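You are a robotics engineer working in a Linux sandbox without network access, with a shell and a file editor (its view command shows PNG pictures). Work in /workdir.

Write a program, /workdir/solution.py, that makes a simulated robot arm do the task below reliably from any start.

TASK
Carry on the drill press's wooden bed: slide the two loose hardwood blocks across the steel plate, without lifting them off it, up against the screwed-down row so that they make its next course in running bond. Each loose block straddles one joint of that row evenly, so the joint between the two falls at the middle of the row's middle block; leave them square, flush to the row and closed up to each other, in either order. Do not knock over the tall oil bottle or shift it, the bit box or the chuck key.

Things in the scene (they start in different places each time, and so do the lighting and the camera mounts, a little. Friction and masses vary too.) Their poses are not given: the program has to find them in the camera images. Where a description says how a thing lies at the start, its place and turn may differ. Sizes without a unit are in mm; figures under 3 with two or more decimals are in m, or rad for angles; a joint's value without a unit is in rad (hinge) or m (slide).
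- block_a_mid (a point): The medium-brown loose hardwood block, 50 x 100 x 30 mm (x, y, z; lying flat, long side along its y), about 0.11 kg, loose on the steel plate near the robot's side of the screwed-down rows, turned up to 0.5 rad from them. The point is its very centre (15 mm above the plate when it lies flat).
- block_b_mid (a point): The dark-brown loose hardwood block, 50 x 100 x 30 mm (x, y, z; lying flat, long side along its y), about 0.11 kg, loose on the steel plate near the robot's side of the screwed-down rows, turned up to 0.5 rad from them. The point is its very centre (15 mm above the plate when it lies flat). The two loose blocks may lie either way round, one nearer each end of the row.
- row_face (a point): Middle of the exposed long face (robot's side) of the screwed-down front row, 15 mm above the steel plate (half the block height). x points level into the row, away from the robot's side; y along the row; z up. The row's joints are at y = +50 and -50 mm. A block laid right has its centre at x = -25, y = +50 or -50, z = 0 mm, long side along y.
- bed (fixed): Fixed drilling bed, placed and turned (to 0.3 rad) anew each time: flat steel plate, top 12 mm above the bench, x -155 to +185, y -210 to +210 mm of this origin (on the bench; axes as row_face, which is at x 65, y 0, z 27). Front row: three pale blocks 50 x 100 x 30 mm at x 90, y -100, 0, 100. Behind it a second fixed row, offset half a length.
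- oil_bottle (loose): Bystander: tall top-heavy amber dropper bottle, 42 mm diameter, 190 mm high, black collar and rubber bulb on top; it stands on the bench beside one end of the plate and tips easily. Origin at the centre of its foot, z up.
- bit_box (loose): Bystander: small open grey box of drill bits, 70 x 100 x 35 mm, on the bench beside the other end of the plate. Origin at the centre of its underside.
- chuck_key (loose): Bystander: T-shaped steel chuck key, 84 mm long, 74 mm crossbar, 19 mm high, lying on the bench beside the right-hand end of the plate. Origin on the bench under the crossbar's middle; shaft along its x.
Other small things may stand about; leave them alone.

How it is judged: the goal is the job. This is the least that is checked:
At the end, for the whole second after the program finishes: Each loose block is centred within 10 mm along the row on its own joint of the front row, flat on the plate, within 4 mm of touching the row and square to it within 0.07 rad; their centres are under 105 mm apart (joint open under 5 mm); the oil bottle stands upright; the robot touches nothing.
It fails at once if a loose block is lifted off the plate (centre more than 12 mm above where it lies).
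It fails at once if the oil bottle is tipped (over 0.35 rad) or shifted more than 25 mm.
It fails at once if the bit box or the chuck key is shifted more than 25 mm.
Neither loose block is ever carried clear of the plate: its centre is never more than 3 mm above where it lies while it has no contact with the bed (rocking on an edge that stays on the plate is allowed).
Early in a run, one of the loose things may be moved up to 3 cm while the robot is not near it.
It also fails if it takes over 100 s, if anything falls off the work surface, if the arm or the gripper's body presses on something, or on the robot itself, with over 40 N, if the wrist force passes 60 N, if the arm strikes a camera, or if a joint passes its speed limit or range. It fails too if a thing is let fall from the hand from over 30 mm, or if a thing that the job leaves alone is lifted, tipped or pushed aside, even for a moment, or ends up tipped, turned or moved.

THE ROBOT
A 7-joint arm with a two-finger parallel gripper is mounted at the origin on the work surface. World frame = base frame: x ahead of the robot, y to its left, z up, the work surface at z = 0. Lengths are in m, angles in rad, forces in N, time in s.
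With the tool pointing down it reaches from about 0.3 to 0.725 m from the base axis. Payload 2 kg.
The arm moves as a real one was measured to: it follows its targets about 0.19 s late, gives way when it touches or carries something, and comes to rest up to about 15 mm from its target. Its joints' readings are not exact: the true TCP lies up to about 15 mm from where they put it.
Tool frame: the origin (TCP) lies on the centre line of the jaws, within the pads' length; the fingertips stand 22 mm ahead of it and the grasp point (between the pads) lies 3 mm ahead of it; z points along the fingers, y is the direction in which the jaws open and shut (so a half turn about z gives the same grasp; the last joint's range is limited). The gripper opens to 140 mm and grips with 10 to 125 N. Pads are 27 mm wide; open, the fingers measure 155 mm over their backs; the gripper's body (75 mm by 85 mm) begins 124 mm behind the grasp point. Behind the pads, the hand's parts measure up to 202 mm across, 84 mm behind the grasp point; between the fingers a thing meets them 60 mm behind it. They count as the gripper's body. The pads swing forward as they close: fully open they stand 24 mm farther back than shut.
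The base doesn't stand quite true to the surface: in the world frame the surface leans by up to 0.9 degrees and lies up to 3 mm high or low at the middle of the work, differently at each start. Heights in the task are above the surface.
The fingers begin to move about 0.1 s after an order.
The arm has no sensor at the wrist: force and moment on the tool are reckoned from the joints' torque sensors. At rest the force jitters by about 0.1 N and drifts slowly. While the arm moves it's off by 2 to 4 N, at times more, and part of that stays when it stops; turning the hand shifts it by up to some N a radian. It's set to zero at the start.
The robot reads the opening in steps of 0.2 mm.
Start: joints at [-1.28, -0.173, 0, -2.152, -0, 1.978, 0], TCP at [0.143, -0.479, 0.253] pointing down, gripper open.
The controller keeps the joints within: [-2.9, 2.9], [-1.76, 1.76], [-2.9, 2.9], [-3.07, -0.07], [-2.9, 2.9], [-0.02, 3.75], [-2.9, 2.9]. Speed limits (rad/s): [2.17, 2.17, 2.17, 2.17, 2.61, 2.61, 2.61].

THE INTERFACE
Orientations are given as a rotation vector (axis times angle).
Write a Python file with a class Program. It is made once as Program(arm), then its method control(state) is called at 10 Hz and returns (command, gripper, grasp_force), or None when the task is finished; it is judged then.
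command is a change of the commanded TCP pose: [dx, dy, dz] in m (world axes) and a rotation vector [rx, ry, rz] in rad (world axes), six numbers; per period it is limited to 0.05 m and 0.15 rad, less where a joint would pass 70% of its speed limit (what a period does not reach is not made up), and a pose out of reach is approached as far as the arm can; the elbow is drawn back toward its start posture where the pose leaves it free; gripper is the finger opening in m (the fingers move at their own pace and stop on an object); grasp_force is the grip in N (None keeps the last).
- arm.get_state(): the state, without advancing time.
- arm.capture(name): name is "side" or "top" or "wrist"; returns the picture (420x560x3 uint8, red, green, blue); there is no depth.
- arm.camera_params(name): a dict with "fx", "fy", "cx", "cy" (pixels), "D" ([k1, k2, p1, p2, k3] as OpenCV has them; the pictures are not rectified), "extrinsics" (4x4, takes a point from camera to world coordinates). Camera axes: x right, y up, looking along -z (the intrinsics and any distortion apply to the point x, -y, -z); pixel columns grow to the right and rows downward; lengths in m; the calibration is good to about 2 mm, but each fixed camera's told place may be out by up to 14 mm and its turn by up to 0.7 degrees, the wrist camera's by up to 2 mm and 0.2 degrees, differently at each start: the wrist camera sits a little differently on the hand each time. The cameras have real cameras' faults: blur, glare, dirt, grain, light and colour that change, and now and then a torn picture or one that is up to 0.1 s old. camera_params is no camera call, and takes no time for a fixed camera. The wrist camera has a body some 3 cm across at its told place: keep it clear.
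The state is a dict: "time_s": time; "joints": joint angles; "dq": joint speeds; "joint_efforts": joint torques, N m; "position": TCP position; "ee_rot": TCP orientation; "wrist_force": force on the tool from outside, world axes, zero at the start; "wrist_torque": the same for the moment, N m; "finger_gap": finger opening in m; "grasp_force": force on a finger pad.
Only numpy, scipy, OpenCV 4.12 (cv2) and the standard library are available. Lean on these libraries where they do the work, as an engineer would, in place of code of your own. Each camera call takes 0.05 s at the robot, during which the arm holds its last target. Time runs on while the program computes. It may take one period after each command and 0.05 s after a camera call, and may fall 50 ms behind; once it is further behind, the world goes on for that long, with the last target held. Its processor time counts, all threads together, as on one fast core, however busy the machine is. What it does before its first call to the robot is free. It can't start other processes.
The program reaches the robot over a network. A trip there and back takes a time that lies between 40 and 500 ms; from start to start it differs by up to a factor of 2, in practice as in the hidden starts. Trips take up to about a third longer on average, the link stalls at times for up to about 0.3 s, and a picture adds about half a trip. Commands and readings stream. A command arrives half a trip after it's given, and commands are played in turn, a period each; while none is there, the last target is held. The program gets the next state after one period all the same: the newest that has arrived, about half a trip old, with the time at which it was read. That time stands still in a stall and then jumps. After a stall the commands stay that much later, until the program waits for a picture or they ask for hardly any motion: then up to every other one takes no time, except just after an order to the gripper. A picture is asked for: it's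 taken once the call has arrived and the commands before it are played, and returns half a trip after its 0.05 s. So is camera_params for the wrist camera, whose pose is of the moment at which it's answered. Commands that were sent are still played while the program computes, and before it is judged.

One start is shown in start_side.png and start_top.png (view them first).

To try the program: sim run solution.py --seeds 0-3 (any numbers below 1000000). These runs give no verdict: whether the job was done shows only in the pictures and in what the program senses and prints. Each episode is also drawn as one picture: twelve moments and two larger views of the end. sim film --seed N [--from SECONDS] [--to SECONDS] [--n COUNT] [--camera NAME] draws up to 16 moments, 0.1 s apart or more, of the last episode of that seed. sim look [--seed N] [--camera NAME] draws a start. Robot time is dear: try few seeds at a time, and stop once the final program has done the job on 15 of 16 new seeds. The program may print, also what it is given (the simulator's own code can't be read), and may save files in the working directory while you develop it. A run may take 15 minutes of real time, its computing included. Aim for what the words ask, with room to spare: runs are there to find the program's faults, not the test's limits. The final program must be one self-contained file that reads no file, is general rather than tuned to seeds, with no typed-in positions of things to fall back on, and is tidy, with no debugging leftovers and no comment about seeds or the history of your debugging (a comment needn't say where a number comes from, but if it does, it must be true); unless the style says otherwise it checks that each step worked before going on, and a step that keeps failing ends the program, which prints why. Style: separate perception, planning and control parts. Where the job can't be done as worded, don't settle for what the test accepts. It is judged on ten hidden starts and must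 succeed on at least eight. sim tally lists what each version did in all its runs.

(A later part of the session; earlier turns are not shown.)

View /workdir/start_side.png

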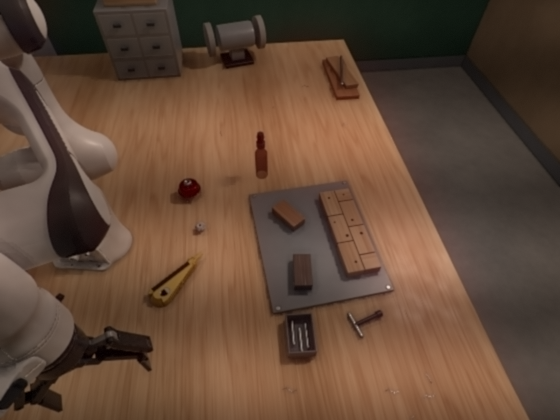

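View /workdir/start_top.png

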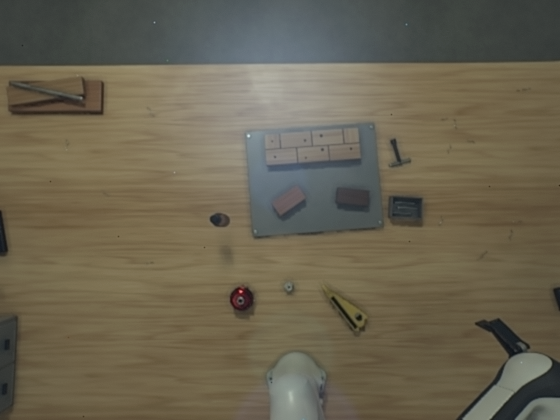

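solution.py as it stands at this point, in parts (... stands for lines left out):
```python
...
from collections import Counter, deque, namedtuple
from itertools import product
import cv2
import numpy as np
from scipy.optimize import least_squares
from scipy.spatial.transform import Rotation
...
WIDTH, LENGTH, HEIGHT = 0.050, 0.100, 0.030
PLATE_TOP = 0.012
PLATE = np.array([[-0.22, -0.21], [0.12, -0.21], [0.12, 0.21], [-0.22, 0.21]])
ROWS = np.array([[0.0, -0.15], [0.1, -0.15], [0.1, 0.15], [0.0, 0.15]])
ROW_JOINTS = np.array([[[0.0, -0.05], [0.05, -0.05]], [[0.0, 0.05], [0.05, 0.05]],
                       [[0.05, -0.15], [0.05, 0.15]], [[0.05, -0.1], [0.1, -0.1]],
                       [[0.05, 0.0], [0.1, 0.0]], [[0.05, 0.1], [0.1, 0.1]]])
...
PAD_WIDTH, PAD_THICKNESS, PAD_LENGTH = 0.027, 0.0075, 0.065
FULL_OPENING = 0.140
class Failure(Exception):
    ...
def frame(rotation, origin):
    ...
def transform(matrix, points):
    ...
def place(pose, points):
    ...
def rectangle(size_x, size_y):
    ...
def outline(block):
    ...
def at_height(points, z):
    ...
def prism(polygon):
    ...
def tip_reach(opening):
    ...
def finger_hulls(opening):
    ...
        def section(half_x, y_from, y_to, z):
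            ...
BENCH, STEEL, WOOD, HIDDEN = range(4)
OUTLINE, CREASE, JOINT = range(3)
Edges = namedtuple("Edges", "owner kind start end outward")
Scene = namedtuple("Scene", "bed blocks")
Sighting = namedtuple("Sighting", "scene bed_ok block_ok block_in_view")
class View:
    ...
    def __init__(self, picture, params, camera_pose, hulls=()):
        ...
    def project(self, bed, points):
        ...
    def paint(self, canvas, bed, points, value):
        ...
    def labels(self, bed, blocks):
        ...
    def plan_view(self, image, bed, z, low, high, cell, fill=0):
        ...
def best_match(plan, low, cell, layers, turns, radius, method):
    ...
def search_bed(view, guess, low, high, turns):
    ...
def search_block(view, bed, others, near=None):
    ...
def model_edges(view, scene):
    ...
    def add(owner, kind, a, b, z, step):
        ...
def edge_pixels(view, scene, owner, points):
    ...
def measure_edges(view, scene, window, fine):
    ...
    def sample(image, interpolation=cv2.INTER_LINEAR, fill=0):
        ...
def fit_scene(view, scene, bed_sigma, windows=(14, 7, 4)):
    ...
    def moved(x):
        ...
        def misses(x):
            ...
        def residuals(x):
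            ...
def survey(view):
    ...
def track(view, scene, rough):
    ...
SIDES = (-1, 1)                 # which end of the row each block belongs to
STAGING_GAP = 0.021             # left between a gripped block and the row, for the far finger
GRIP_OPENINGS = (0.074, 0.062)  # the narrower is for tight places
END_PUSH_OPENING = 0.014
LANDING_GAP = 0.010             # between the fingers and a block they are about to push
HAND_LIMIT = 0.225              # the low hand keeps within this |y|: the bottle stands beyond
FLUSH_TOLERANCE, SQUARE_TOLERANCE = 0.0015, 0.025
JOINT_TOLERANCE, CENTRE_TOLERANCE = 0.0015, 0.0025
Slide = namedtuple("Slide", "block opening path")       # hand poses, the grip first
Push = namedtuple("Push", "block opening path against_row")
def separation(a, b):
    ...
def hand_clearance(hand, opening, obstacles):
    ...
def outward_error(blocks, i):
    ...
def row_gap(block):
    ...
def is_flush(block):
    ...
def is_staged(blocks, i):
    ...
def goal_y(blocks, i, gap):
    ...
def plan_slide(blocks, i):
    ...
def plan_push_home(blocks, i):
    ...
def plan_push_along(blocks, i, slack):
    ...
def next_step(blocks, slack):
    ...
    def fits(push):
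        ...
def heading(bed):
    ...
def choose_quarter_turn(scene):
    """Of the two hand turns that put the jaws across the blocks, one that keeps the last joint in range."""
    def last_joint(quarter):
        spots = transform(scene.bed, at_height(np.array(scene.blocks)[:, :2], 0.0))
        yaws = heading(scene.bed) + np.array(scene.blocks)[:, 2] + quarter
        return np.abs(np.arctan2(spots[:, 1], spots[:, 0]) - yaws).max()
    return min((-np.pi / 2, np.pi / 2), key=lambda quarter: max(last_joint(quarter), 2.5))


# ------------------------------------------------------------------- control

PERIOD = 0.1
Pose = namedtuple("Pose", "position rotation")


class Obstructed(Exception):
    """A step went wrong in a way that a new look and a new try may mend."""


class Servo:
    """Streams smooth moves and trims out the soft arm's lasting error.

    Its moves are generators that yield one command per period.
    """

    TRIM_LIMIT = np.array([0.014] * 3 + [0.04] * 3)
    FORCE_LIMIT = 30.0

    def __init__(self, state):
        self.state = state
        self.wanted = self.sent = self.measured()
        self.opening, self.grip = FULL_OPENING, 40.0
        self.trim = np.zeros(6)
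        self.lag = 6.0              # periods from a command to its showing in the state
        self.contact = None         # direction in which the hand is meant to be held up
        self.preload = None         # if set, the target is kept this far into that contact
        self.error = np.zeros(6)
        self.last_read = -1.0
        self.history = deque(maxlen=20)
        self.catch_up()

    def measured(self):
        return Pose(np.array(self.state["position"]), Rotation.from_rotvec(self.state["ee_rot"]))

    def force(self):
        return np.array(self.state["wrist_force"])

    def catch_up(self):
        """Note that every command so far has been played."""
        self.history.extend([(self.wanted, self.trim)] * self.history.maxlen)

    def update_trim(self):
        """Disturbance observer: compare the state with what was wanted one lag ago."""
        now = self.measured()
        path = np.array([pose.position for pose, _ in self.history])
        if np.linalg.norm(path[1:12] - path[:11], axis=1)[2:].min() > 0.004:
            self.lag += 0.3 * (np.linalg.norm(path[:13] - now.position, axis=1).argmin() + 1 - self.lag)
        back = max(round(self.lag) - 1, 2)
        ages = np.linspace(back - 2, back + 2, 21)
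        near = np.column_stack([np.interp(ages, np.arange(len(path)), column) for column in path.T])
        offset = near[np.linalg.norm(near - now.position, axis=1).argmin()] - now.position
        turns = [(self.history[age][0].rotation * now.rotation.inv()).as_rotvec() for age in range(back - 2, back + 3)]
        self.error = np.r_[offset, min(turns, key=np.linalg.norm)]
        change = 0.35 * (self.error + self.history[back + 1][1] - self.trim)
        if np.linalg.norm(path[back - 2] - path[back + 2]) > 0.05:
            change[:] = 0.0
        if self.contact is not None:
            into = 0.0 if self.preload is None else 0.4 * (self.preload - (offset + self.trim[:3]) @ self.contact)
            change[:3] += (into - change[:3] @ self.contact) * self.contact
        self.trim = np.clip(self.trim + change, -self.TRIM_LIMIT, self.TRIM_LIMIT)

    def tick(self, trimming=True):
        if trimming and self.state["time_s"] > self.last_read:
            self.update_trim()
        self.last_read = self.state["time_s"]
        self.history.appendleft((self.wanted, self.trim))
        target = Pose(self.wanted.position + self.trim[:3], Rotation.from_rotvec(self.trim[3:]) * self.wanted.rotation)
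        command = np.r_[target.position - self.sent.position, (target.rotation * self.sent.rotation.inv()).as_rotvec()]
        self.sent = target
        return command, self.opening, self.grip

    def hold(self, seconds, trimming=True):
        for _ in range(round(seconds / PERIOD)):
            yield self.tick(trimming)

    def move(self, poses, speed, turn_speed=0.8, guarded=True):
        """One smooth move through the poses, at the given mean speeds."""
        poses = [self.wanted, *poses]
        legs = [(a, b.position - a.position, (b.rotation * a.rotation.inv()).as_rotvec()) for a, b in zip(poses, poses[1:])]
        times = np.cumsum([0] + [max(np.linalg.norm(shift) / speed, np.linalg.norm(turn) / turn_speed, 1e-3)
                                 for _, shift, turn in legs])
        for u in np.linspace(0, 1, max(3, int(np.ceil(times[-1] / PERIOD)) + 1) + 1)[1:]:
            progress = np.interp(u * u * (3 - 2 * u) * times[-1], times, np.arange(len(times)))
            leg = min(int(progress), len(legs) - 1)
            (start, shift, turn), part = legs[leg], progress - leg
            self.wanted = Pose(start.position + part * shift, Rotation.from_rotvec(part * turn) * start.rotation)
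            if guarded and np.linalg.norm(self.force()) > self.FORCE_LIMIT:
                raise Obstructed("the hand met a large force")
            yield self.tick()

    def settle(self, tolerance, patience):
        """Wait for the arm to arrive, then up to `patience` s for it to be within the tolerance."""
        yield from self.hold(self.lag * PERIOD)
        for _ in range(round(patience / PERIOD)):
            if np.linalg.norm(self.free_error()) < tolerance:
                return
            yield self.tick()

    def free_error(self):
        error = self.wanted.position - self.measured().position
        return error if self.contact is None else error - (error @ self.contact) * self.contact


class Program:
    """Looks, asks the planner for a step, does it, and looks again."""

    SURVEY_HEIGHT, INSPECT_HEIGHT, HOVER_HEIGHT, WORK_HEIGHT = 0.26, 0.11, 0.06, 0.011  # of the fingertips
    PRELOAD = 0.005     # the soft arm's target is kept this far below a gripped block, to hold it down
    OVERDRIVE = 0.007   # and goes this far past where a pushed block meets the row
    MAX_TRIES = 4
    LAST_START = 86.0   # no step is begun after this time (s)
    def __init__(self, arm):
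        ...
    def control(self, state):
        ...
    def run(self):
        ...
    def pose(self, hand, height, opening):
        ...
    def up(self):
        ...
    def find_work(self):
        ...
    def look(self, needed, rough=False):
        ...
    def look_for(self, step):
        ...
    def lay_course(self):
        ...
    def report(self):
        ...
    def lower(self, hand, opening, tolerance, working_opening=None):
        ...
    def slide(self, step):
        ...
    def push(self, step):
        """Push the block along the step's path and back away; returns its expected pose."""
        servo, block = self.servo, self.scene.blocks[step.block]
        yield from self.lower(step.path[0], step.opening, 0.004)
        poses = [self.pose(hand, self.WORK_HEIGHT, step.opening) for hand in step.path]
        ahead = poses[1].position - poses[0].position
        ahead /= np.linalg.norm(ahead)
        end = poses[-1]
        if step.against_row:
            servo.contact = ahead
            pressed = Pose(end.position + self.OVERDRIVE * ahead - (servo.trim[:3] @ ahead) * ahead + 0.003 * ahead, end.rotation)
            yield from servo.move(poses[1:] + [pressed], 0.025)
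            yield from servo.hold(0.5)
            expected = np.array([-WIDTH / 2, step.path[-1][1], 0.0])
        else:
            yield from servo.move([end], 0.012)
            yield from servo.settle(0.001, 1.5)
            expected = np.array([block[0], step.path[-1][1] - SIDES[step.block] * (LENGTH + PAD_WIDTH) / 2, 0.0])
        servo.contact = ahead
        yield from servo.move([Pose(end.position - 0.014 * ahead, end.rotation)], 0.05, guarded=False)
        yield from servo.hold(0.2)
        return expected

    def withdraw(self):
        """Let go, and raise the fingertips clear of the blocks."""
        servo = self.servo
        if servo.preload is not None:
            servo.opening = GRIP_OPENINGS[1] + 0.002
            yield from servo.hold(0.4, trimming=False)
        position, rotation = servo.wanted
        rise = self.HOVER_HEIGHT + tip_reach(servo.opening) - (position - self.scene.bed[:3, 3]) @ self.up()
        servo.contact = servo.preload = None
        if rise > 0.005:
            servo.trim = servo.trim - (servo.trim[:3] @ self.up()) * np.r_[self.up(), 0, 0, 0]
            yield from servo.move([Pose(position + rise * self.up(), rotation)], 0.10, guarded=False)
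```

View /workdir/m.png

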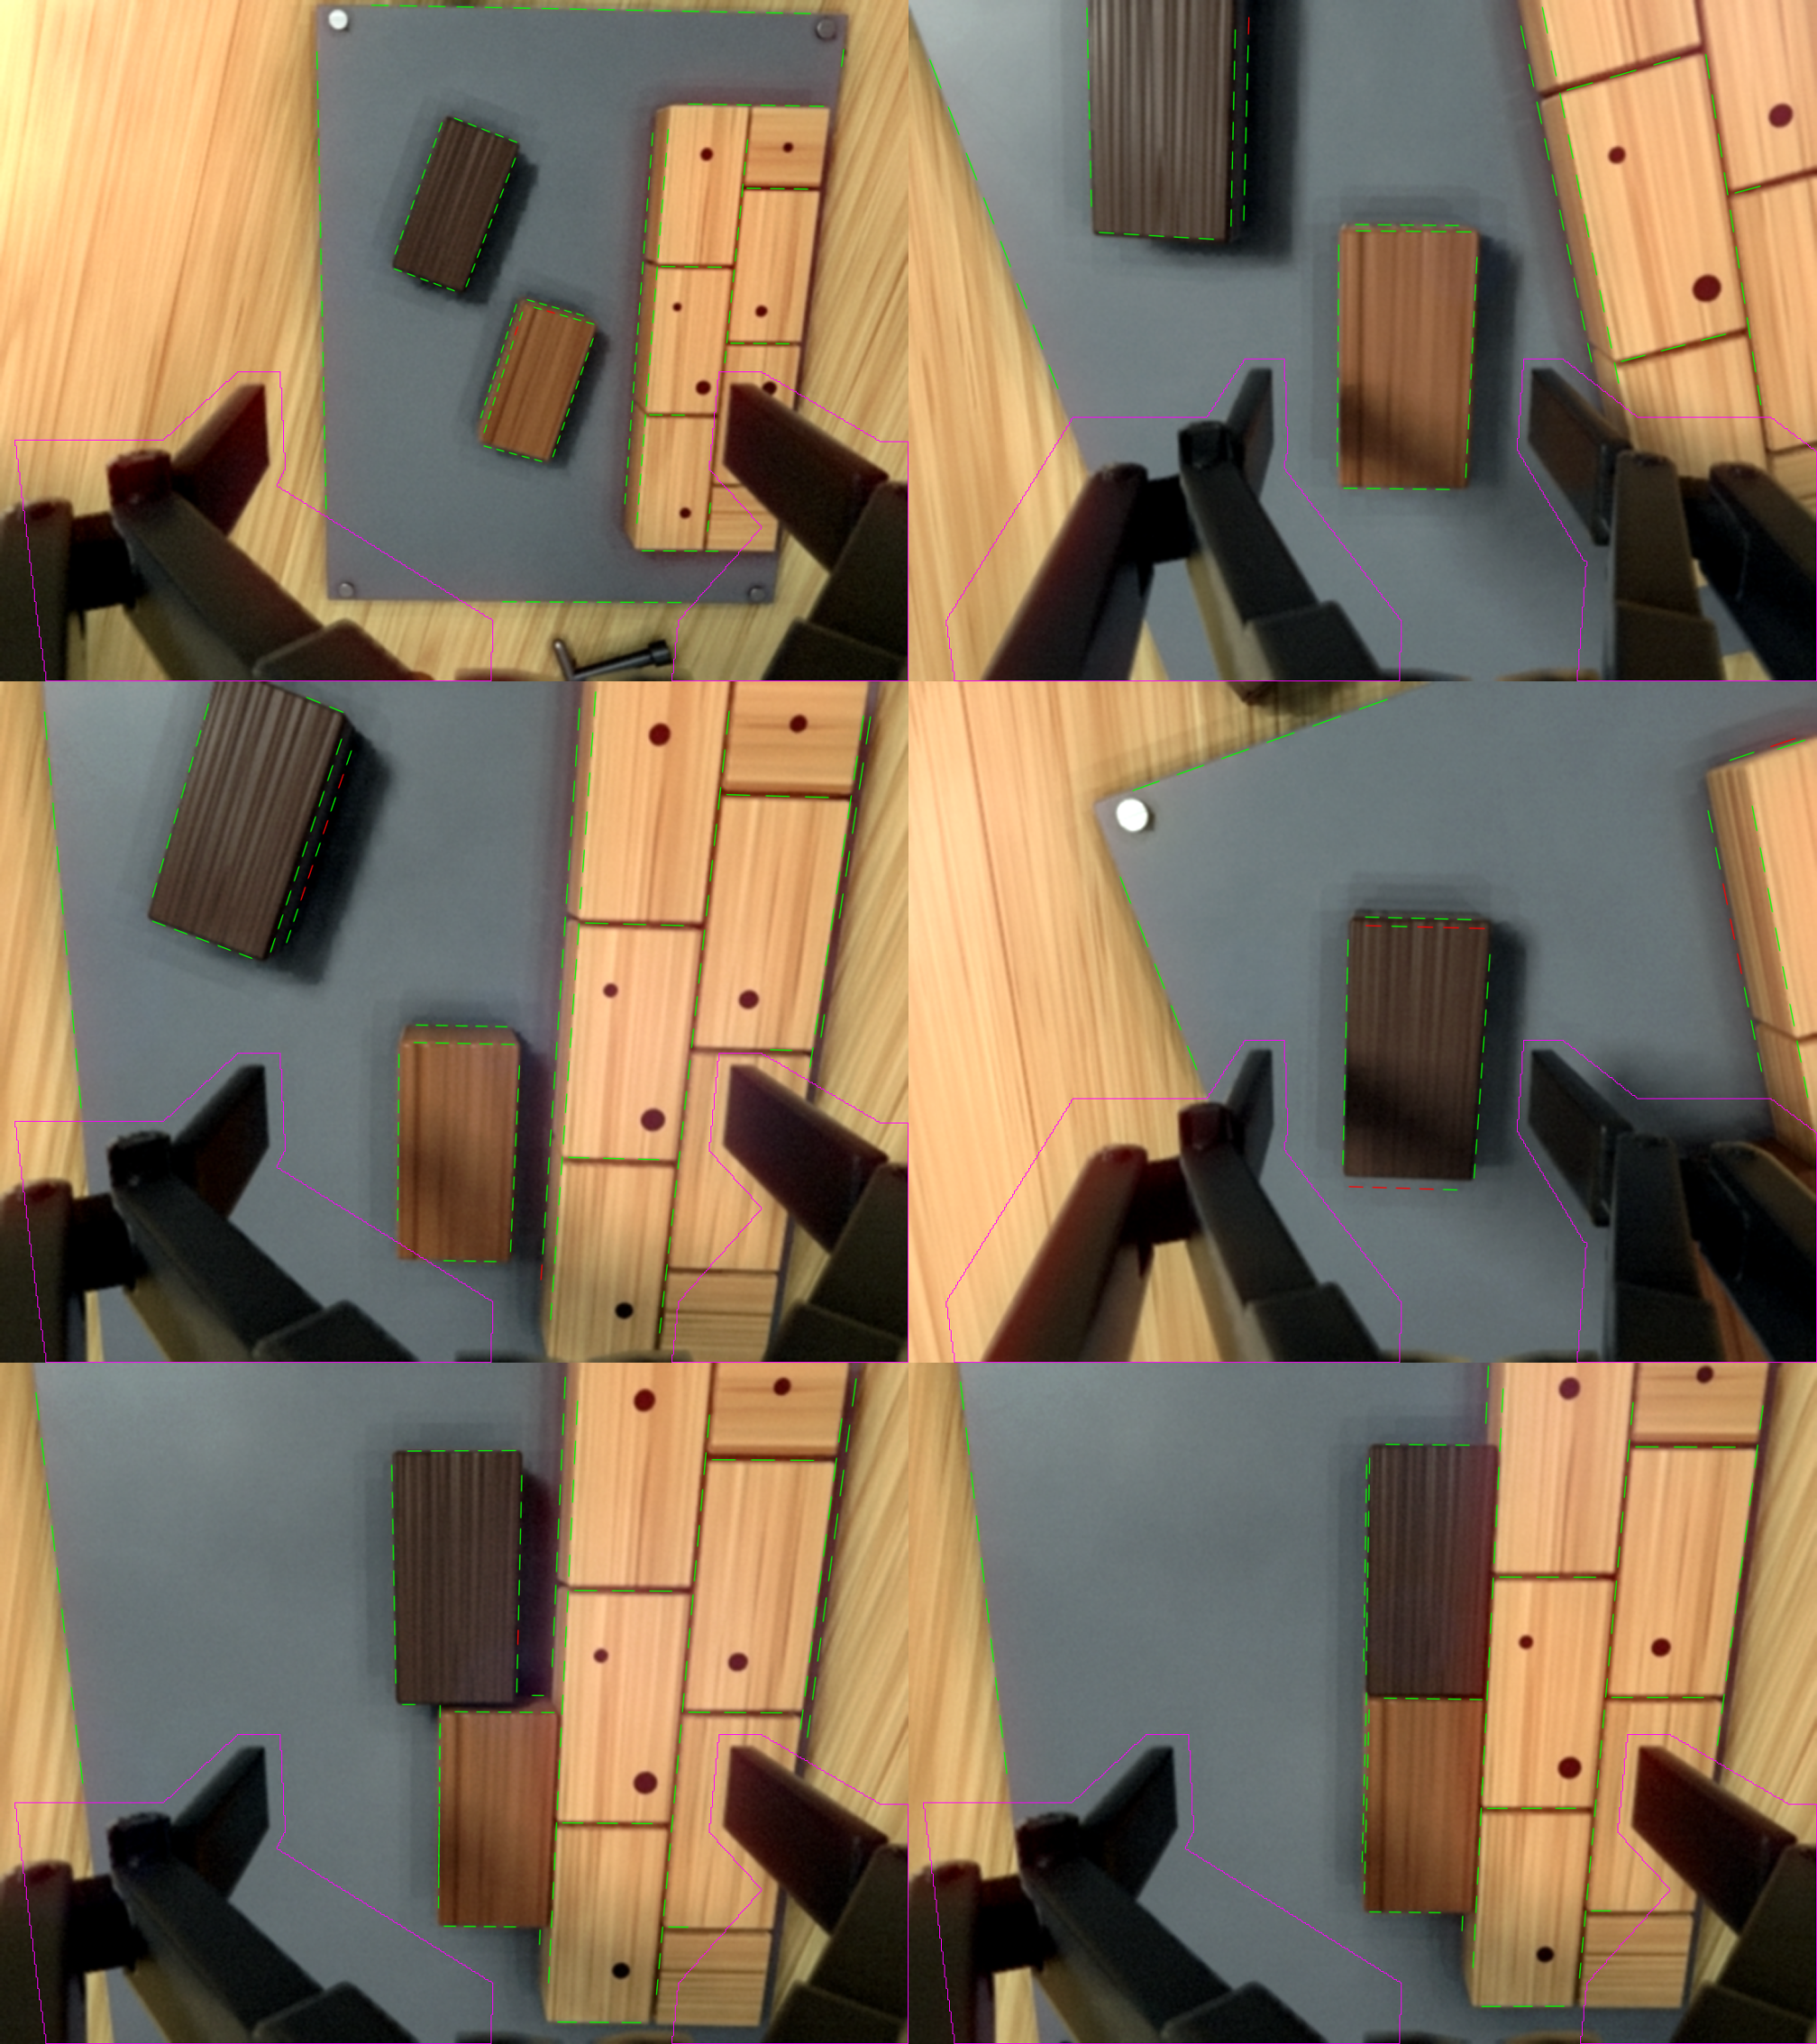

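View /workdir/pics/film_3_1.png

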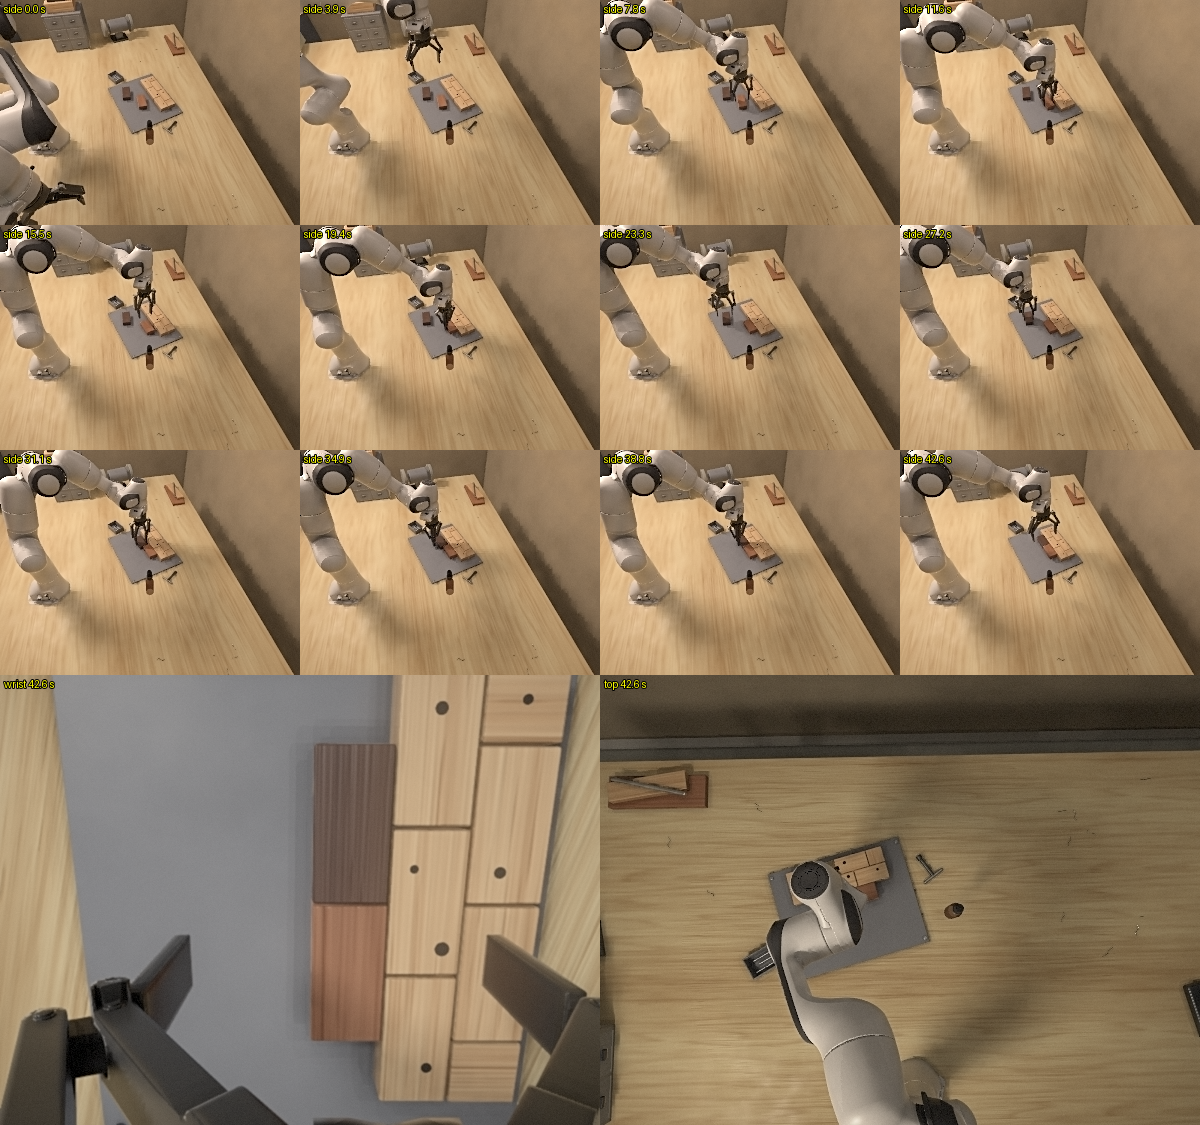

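```bash
cd /workdir; python3 - <<'E'
s=open('solution.py').read()
a=s.index("        if step.against_row:\n            servo.contact = ahead"); b=s.index("    def withdraw")
s=s[:a]+'''        if step.against_row:
            servo.expect_contact(ahead)
            yield from servo.move(poses[1:] + [Pose(end.position + self.OVERDRIVE * ahead, end.rotation)], 0.025)
            yield from servo.hold(0.5)
            expected = np.array([-WIDTH / 2, step.path[-1][1], 0.0])
        else:
            yield from servo.move([end], 0.012)
            yield from servo.settle(0.001, 1.5)
            servo.expect_contact(ahead)
            expected = np.array([block[0], step.path[-1][1] - SIDES[step.block] * (LENGTH + PAD_WIDTH) / 2, 0.0])
        yield from servo.move([Pose(end.position - self.BACK_OFF * ahead, end.rotation)], 0.06, guarded=False)
        yield from servo.hold(0.2)
        return expected

'''+s[b:]
s=s.replace('''    def update_trim(self):''','''    def drop_trim(self, direction):
        self.trim = self.trim - (self.trim[:3] @ direction) * np.r_[direction, 0, 0, 0]

    def expect_contact(self, direction):
        """Stop trimming in the direction in which the hand is meant to be held up."""
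        self.contact = direction
        self.drop_trim(direction)

    def update_trim(self):''')
s=s.replace("servo.trim = servo.trim - (servo.trim[:3] @ self.up()) * np.r_[self.up(), 0, 0, 0]","servo.drop_trim(self.up())")
s=s.replace("    OVERDRIVE = 0.007   # and goes this far past where a pushed block meets the row\n","    OVERDRIVE = 0.014   # and goes this far past where a pushed block meets the row\n    BACK_OFF = 0.018    # and this far back again, so that the rising fingers do not rub the block\n").replace("PRELOAD = 0.005","PRELOAD = 0.006")
open('solution.py','w').write(s)
E
cat solution.py devtail.py > dev.py; sim run dev.py --seeds 9-12
```

```text
seed 9: ran (57.59 s, 1.17 s of it while the program computed)
  peaks (forces smoothed over 0.04 s; joint_speed as a share of its limit): {'wrist_N': 8.77, 'joint_speed': 0.31}
  printed:
      3.7 look 1 [1 1] [ 0.7006 -0.0457  0.0088] [-0.028  0.029  0.152] [ -74.7  -72.5 -112.3] [-108.2   58.8   59.2] lag 4.0
      6.0 look 1 [1 1] [ 0.7007 -0.0393  0.0068] [-0.028  0.03   0.158] [ -75.6  -74.5 -107.3] [-108.2   59.5   50.9] lag 4.0
    6.0 slide 0 0.074 3 [-0.0756 -0.0745 -0.1073] [-0.046 -0.05   0.   ]
      14.1 look 1 [1 1] [ 0.7009 -0.0398  0.008 ] [-0.029  0.03   0.157] [-44.  -49.4   6.4] [-108.5   58.7   51.5] lag 4.0
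    14.1 push 0 True [-0.0865 -0.0494  0.    ] [-0.0575 -0.05    0.    ]
      22.6 look 0 [0 1] [ 0.7018 -0.0382  0.0099] [-0.027  0.029  0.162] [-25. -50.   0.] [-108.6   58.7   57.4] lag 4.0
      23.1 look 0 [0 1] [ 0.7018 -0.0381  0.0101] [-0.027  0.029  0.162] [-25. -50.   0.] [-108.6   58.6   50.4] lag 4.0
      25.1 look 1 [1 1] [ 0.7008 -0.044   0.0082] [-0.029  0.03   0.152] [-26.5 -50.4   4. ] [-108.1   58.6   58.8] lag 4.0
      26.9 look 1 [1 1] [ 0.7009 -0.0402  0.0078] [-0.029  0.029  0.157] [-26.2 -50.5  -0.4] [-108.5   58.7   51.4] lag 4.0
      28.4 look 0 [0 1] [ 0.7018 -0.038   0.0102] [-0.03   0.029  0.163] [-26.2 -50.5  -0.4] [-108.4   56.5   55.3] lag 4.0
      28.8 look 0 [0 1] [ 0.7018 -0.038   0.0105] [-0.03   0.028  0.163] [-26.2 -50.5  -0.4] [-108.3   56.5   53.6] lag 4.0
      30.9 look 1 [1 1] [ 0.7008 -0.0439  0.0081] [-0.029  0.03   0.152] [-26.7 -50.4   4. ] [-108.2   58.6   56.9] lag 4.0
      32.6 look 1 [1 1] [ 0.7009 -0.0401  0.0081] [-0.03   0.029  0.157] [-26.2 -50.5  -0.6] [-108.5   58.6   56.1] lag 4.0
      34.1 look 0 [0 1] [ 0.7018 -0.038   0.0104] [-0.03   0.028  0.162] [-26.2 -50.5  -0.6] [-108.7   56.4   55.2] lag 4.0
      34.6 look 0 [0 1] [ 0.7018 -0.038   0.0106] [-0.03   0.028  0.163] [-26.2 -50.5  -0.6] [-108.3   56.7   59.6] lag 4.0
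      36.7 look 1 [1 1] [ 0.7008 -0.0439  0.0085] [-0.028  0.029  0.152] [-25.8 -50.3  -4.5] [-108.2   58.6   58.5] lag 4.0
    36.7 slide 1 0.074 3 [-0.1082  0.0586  0.0585] [-0.046   0.0507  0.    ]
      47.3 look 1 [1 1] [ 0.7007 -0.0397  0.0084] [-0.028  0.028  0.157] [-26.3 -52.3   2.8] [-44.5  49.9 -17.2] lag 4.0
    47.3 push 1 True [-0.087   0.0499  0.    ] [-0.0575  0.0467  0.    ]
      55.6 look 1 [1 1] [ 0.701  -0.0393  0.009 ] [-0.03   0.026  0.157] [-26.3 -51.2   4.8] [-25.9  49.    4. ] lag 4.0
    Course laid: centres at y = -51.2 and 49.0 mm, 1.3 and 0.9 mm from the row, turned 0.005 and 0.004 rad
    data/run_7346857407.pkl
seed 10: ran (79.35 s, 0.76 s of it while the program computed)
  peaks (forces smoothed over 0.04 s; joint_speed as a share of its limit): {'wrist_N': 8.28, 'joint_speed': 0.37}
  printed:
      3.8 look 1 [1 1] [ 0.6357 -0.0344  0.0102] [-0.014  0.027 -0.224] [-107.8 -107.6  392.8] [-55.4  90.5 -10.5] lag 4.5
      6.3 look 1 [0 1] [ 0.64   -0.028   0.0106] [-0.016  0.026 -0.213] [-107.8 -107.6  392.8] [-57.6  87.9 -13.2] lag 5.0
    6.3 slide 1 0.074 3 [-0.0576  0.0879 -0.0132] [-0.046  0.05   0.   ]
      14.8 look 1 [0 1] [ 0.6367 -0.0286  0.0093] [-0.018  0.022 -0.218] [-107.8 -107.6  392.8] [-44.7  49.5  -6.4] lag 5.0
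    14.8 push 1 True [-0.0872  0.0495  0.    ] [-0.0575  0.05    0.    ]
      24.0 look 1 [1 0] [ 0.6361 -0.0264  0.0084] [-0.018  0.022 -0.215] [-106.  -111.1  394.5] [-25.  50.   0.] lag 5.0
    24.0 slide 0 0.074 3 [-0.106  -0.1111  0.3945] [-0.046 -0.051  0.   ]
      34.4 look 1 [1 1] [ 0.637  -0.0284  0.0092] [-0.015  0.023 -0.216] [-47.7 -47.1 -11.7] [-25.7  53.6  -6.2] lag 5.8
    34.4 push 0 True [-0.0902 -0.0471  0.    ] [-0.0575 -0.0454  0.    ]
      43.1 look 1 [1 1] [ 0.6369 -0.0287  0.0095] [-0.016  0.021 -0.217] [-25.1 -46.9   4.2] [-25.7  53.8  -6.6] lag 5.8
    43.1 push 1 False [-0.0267  0.1273  0.    ] [-0.0267  0.1135  0.    ]
      52.0 look 1 [1 1] [ 0.6368 -0.0289  0.0096] [-0.017  0.02  -0.217] [-26.2 -54.4  -3.6] [-26.7  46.3  -5.3] lag 4.9
    52.0 push 1 True [-0.0692  0.0463  0.    ] [-0.0575  0.045   0.    ]
      59.7 look 1 [1 1] [ 0.6369 -0.0285  0.0094] [-0.016  0.02  -0.216] [-26.  -54.6  -3.7] [-25.2  46.4  -3.6] lag 4.9
    59.7 push 0 False [-0.027  -0.1281  0.    ] [-0.027  -0.1164  0.    ]
      68.6 look 1 [1 1] [ 0.6369 -0.0285  0.0092] [-0.014  0.021 -0.217] [-26.  -54.8  -3.1] [-25.2  46.   -3.5] lag 4.4
    68.6 push 0 False [-0.027  -0.1283  0.    ] [-0.027  -0.1126  0.    ]
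      77.2 look 1 [1 1] [ 0.6368 -0.0285  0.0094] [-0.013  0.02  -0.216] [-25.8 -50.8   3.4] [-25.2  50.   -2.9] lag 4.2
    Course laid: centres at y = -50.8 and 50.0 mm, 0.8 and 0.2 mm from the row, turned 0.003 and -0.003 rad
    data/run_7358056460.pkl
seed 11: ran (74.99 s, 0.99 s of it while the program computed)
  peaks (forces smoothed over 0.04 s; joint_speed as a share of its limit): {'wrist_N': 7.75, 'joint_speed': 0.49}
  printed:
      3.4 look 1 [1 1] [ 0.5785 -0.1362  0.0089] [-0.019 -0.    -0.294] [ -89.5  -71.6 -298.6] [-107.1   79.4 -613. ] lag 4.7
      5.9 look 1 [1 1] [ 0.5805 -0.1285  0.0064] [-0.018  0.003 -0.282] [ -89.3  -67.  -303.8] [-107.6   80.1 -616. ] lag 5.6
    5.9 slide 0 0.074 3 [-0.0893 -0.067  -0.3038] [-0.046 -0.05   0.   ]
      14.9 look 1 [0 1] [ 0.5814 -0.1301  0.007 ] [-0.018  0.001 -0.288] [-46. -50.   0.] [-108.2   79.4 -613.6] lag 5.6
      15.6 look 1 [0 1] [ 0.5814 -0.1302  0.007 ] [-0.018  0.001 -0.288] [-46. -50.   0.] [-108.2   79.4 -612.8] lag 5.6
      17.4 look 1 [1 1] [ 0.5803 -0.135   0.008 ] [-0.026 -0.003 -0.293] [-44.4 -58.4  18.3] [-108.3   79.9 -617.1] lag 5.6
    17.4 push 0 True [-0.0869 -0.0584  0.    ] [-0.0575 -0.0535  0.    ]
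      27.4 look 1 [0 1] [ 0.5821 -0.1296  0.0086] [-0.025 -0.005 -0.293] [-25.  -53.5   0. ] [-109.4   78.8 -602.8] lag 5.6
    27.4 slide 1 0.074 3 [-0.1094  0.0788 -0.6028] [-0.046   0.0475  0.    ]
      38.3 look 1 [1 1] [ 0.5813 -0.1301  0.0074] [-0.025  0.    -0.29 ] [-25.  -55.5 -37.7] [-42.3  44.8 -10.2] lag 5.7
    38.3 push 0 True [-0.0675 -0.0555  0.    ] [-0.0575 -0.0545  0.    ]
      46.3 look 1 [1 1] [ 0.5813 -0.1305  0.0072] [-0.027  0.002 -0.291] [-24.6 -55.2 -27.3] [-42.5  45.1 -14. ] lag 5.7
    46.3 push 0 True [-0.0671 -0.0552  0.    ] [-0.0575 -0.0542  0.    ]
      54.3 look 1 [1 1] [ 0.5815 -0.1304  0.0074] [-0.029  0.003 -0.292] [-25.4 -54.9  -3.7] [-42.5  44.8 -13.6] lag 5.7
    54.3 push 1 True [-0.085   0.0448  0.    ] [-0.0575  0.0441  0.    ]
      62.8 look 1 [1 1] [ 0.5811 -0.1299  0.0084] [-0.026  0.001 -0.29 ] [-25.  -53.4 -11.6] [-25.5  45.7  -5.5] lag 5.7
    62.8 push 0 False [-0.026  -0.1269  0.    ] [-0.026  -0.1135  0.    ]
      72.8 look 1 [1 1] [ 0.5809 -0.1303  0.0083] [-0.025  0.001 -0.29 ] [-25.6 -51.8 -22.1] [-25.6  47.4  -7. ] lag 5.7
    Course laid: centres at y = -51.8 and 47.4 mm, 0.6 and 0.6 mm from the row, turned -0.022 and -0.007 rad
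    data/run_7355847658.pkl
seed 12: ran (75.4 s, 1.0 s of it while the program computed)
  peaks (forces smoothed over 0.04 s; joint_speed as a share of its limit): {'wrist_N': 9.1, 'joint_speed': 0.36}
  printed:
      3.8 look 1 [0 1] [ 0.6207 -0.0244  0.0132] [-0.022  0.011 -0.204] [-126.1 -130.3 -733.7] [-121.   146.4  144.5] lag 4.2
      6.3 look 1 [0 1] [ 0.6234 -0.0172  0.0109] [-0.021  0.012 -0.197] [-126.1 -130.3 -733.7] [-119.9  143.1  151.2] lag 4.1
    6.3 slide 1 0.074 3 [-0.1199  0.1431  0.1512] [-0.046  0.05   0.   ]
      16.0 look 1 [0 1] [ 0.6213 -0.0184  0.0138] [-0.024  0.006 -0.198] [-126.1 -130.3 -733.7] [-42.4  53.7  -0.7] lag 4.8
    16.0 push 1 True [-0.0849  0.0537  0.    ] [-0.0575  0.05    0.    ]
      25.0 look 1 [1 0] [ 0.6213 -0.0153  0.0123] [-0.022  0.004 -0.197] [-125.9 -131.1 -741.7] [-25.  50.   0.] lag 4.5
    25.0 slide 0 0.074 3 [-0.1259 -0.1311 -0.7417] [-0.046 -0.051  0.   ]
      36.2 look 1 [1 1] [ 0.6217 -0.0174  0.0134] [-0.017  0.004 -0.197] [-43.5 -52.4  -5. ] [-24.5  53.9   0.5] lag 5.8
    36.2 push 0 True [-0.086  -0.0524  0.    ] [-0.0575 -0.0477  0.    ]
      44.9 look 1 [1 1] [ 0.6214 -0.0185  0.0134] [-0.016  0.005 -0.197] [-25.5 -49.7 -14.5] [-24.4  53.4   3.4] lag 5.8
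    44.9 push 1 False [-0.026   0.1269  0.    ] [-0.026   0.1128  0.    ]
      53.9 look 1 [1 0] [ 0.6211 -0.0185  0.0137] [-0.023  0.005 -0.199] [-25.5 -53.8   7.8] [-24.4  49.3   0. ] lag 4.9
      54.4 look 1 [1 0] [ 0.6212 -0.0179  0.0142] [-0.026  0.003 -0.2  ] [-25.3 -54.2   9.9] [-24.4  49.3   0. ] lag 4.9
      56.2 look 1 [1 1] [ 0.6214 -0.0233  0.0133] [-0.024 -0.005 -0.203] [-25.4 -55.1 -18.9] [-24.8  45.2  -0. ] lag 4.9
    56.2 push 0 False [-0.0264 -0.1286  0.    ] [-0.0264 -0.1168  0.    ]
      65.0 look 1 [1 1] [ 0.6209 -0.0176  0.0153] [-0.025 -0.005 -0.2  ] [-24.4 -54.1   7.9] [-24.3  45.5  -3. ] lag 4.6
    65.0 push 0 False [-0.026  -0.1276  0.    ] [-0.026  -0.1135  0.    ]
      73.3 look 1 [1 1] [ 0.6209 -0.0177  0.0153] [-0.025 -0.004 -0.2  ] [-24.9 -49.5  -6.3] [-24.6  48.7   2.7] lag 4.4
    Course laid: centres at y = -49.5 and 48.7 mm, -0.1 and -0.4 mm from the row, turned -0.006 and 0.003 rad
    data/run_7356099909.pkl
seed 9 drawn, picture: /workdir/pics/film_7_9.png
seed 10 drawn, picture: /workdir/pics/film_7_10.png
seed 11 drawn, picture: /workdir/pics/film_7_11.png
seed 12 drawn, picture: /workdir/pics/film_7_12.png
4 run
```

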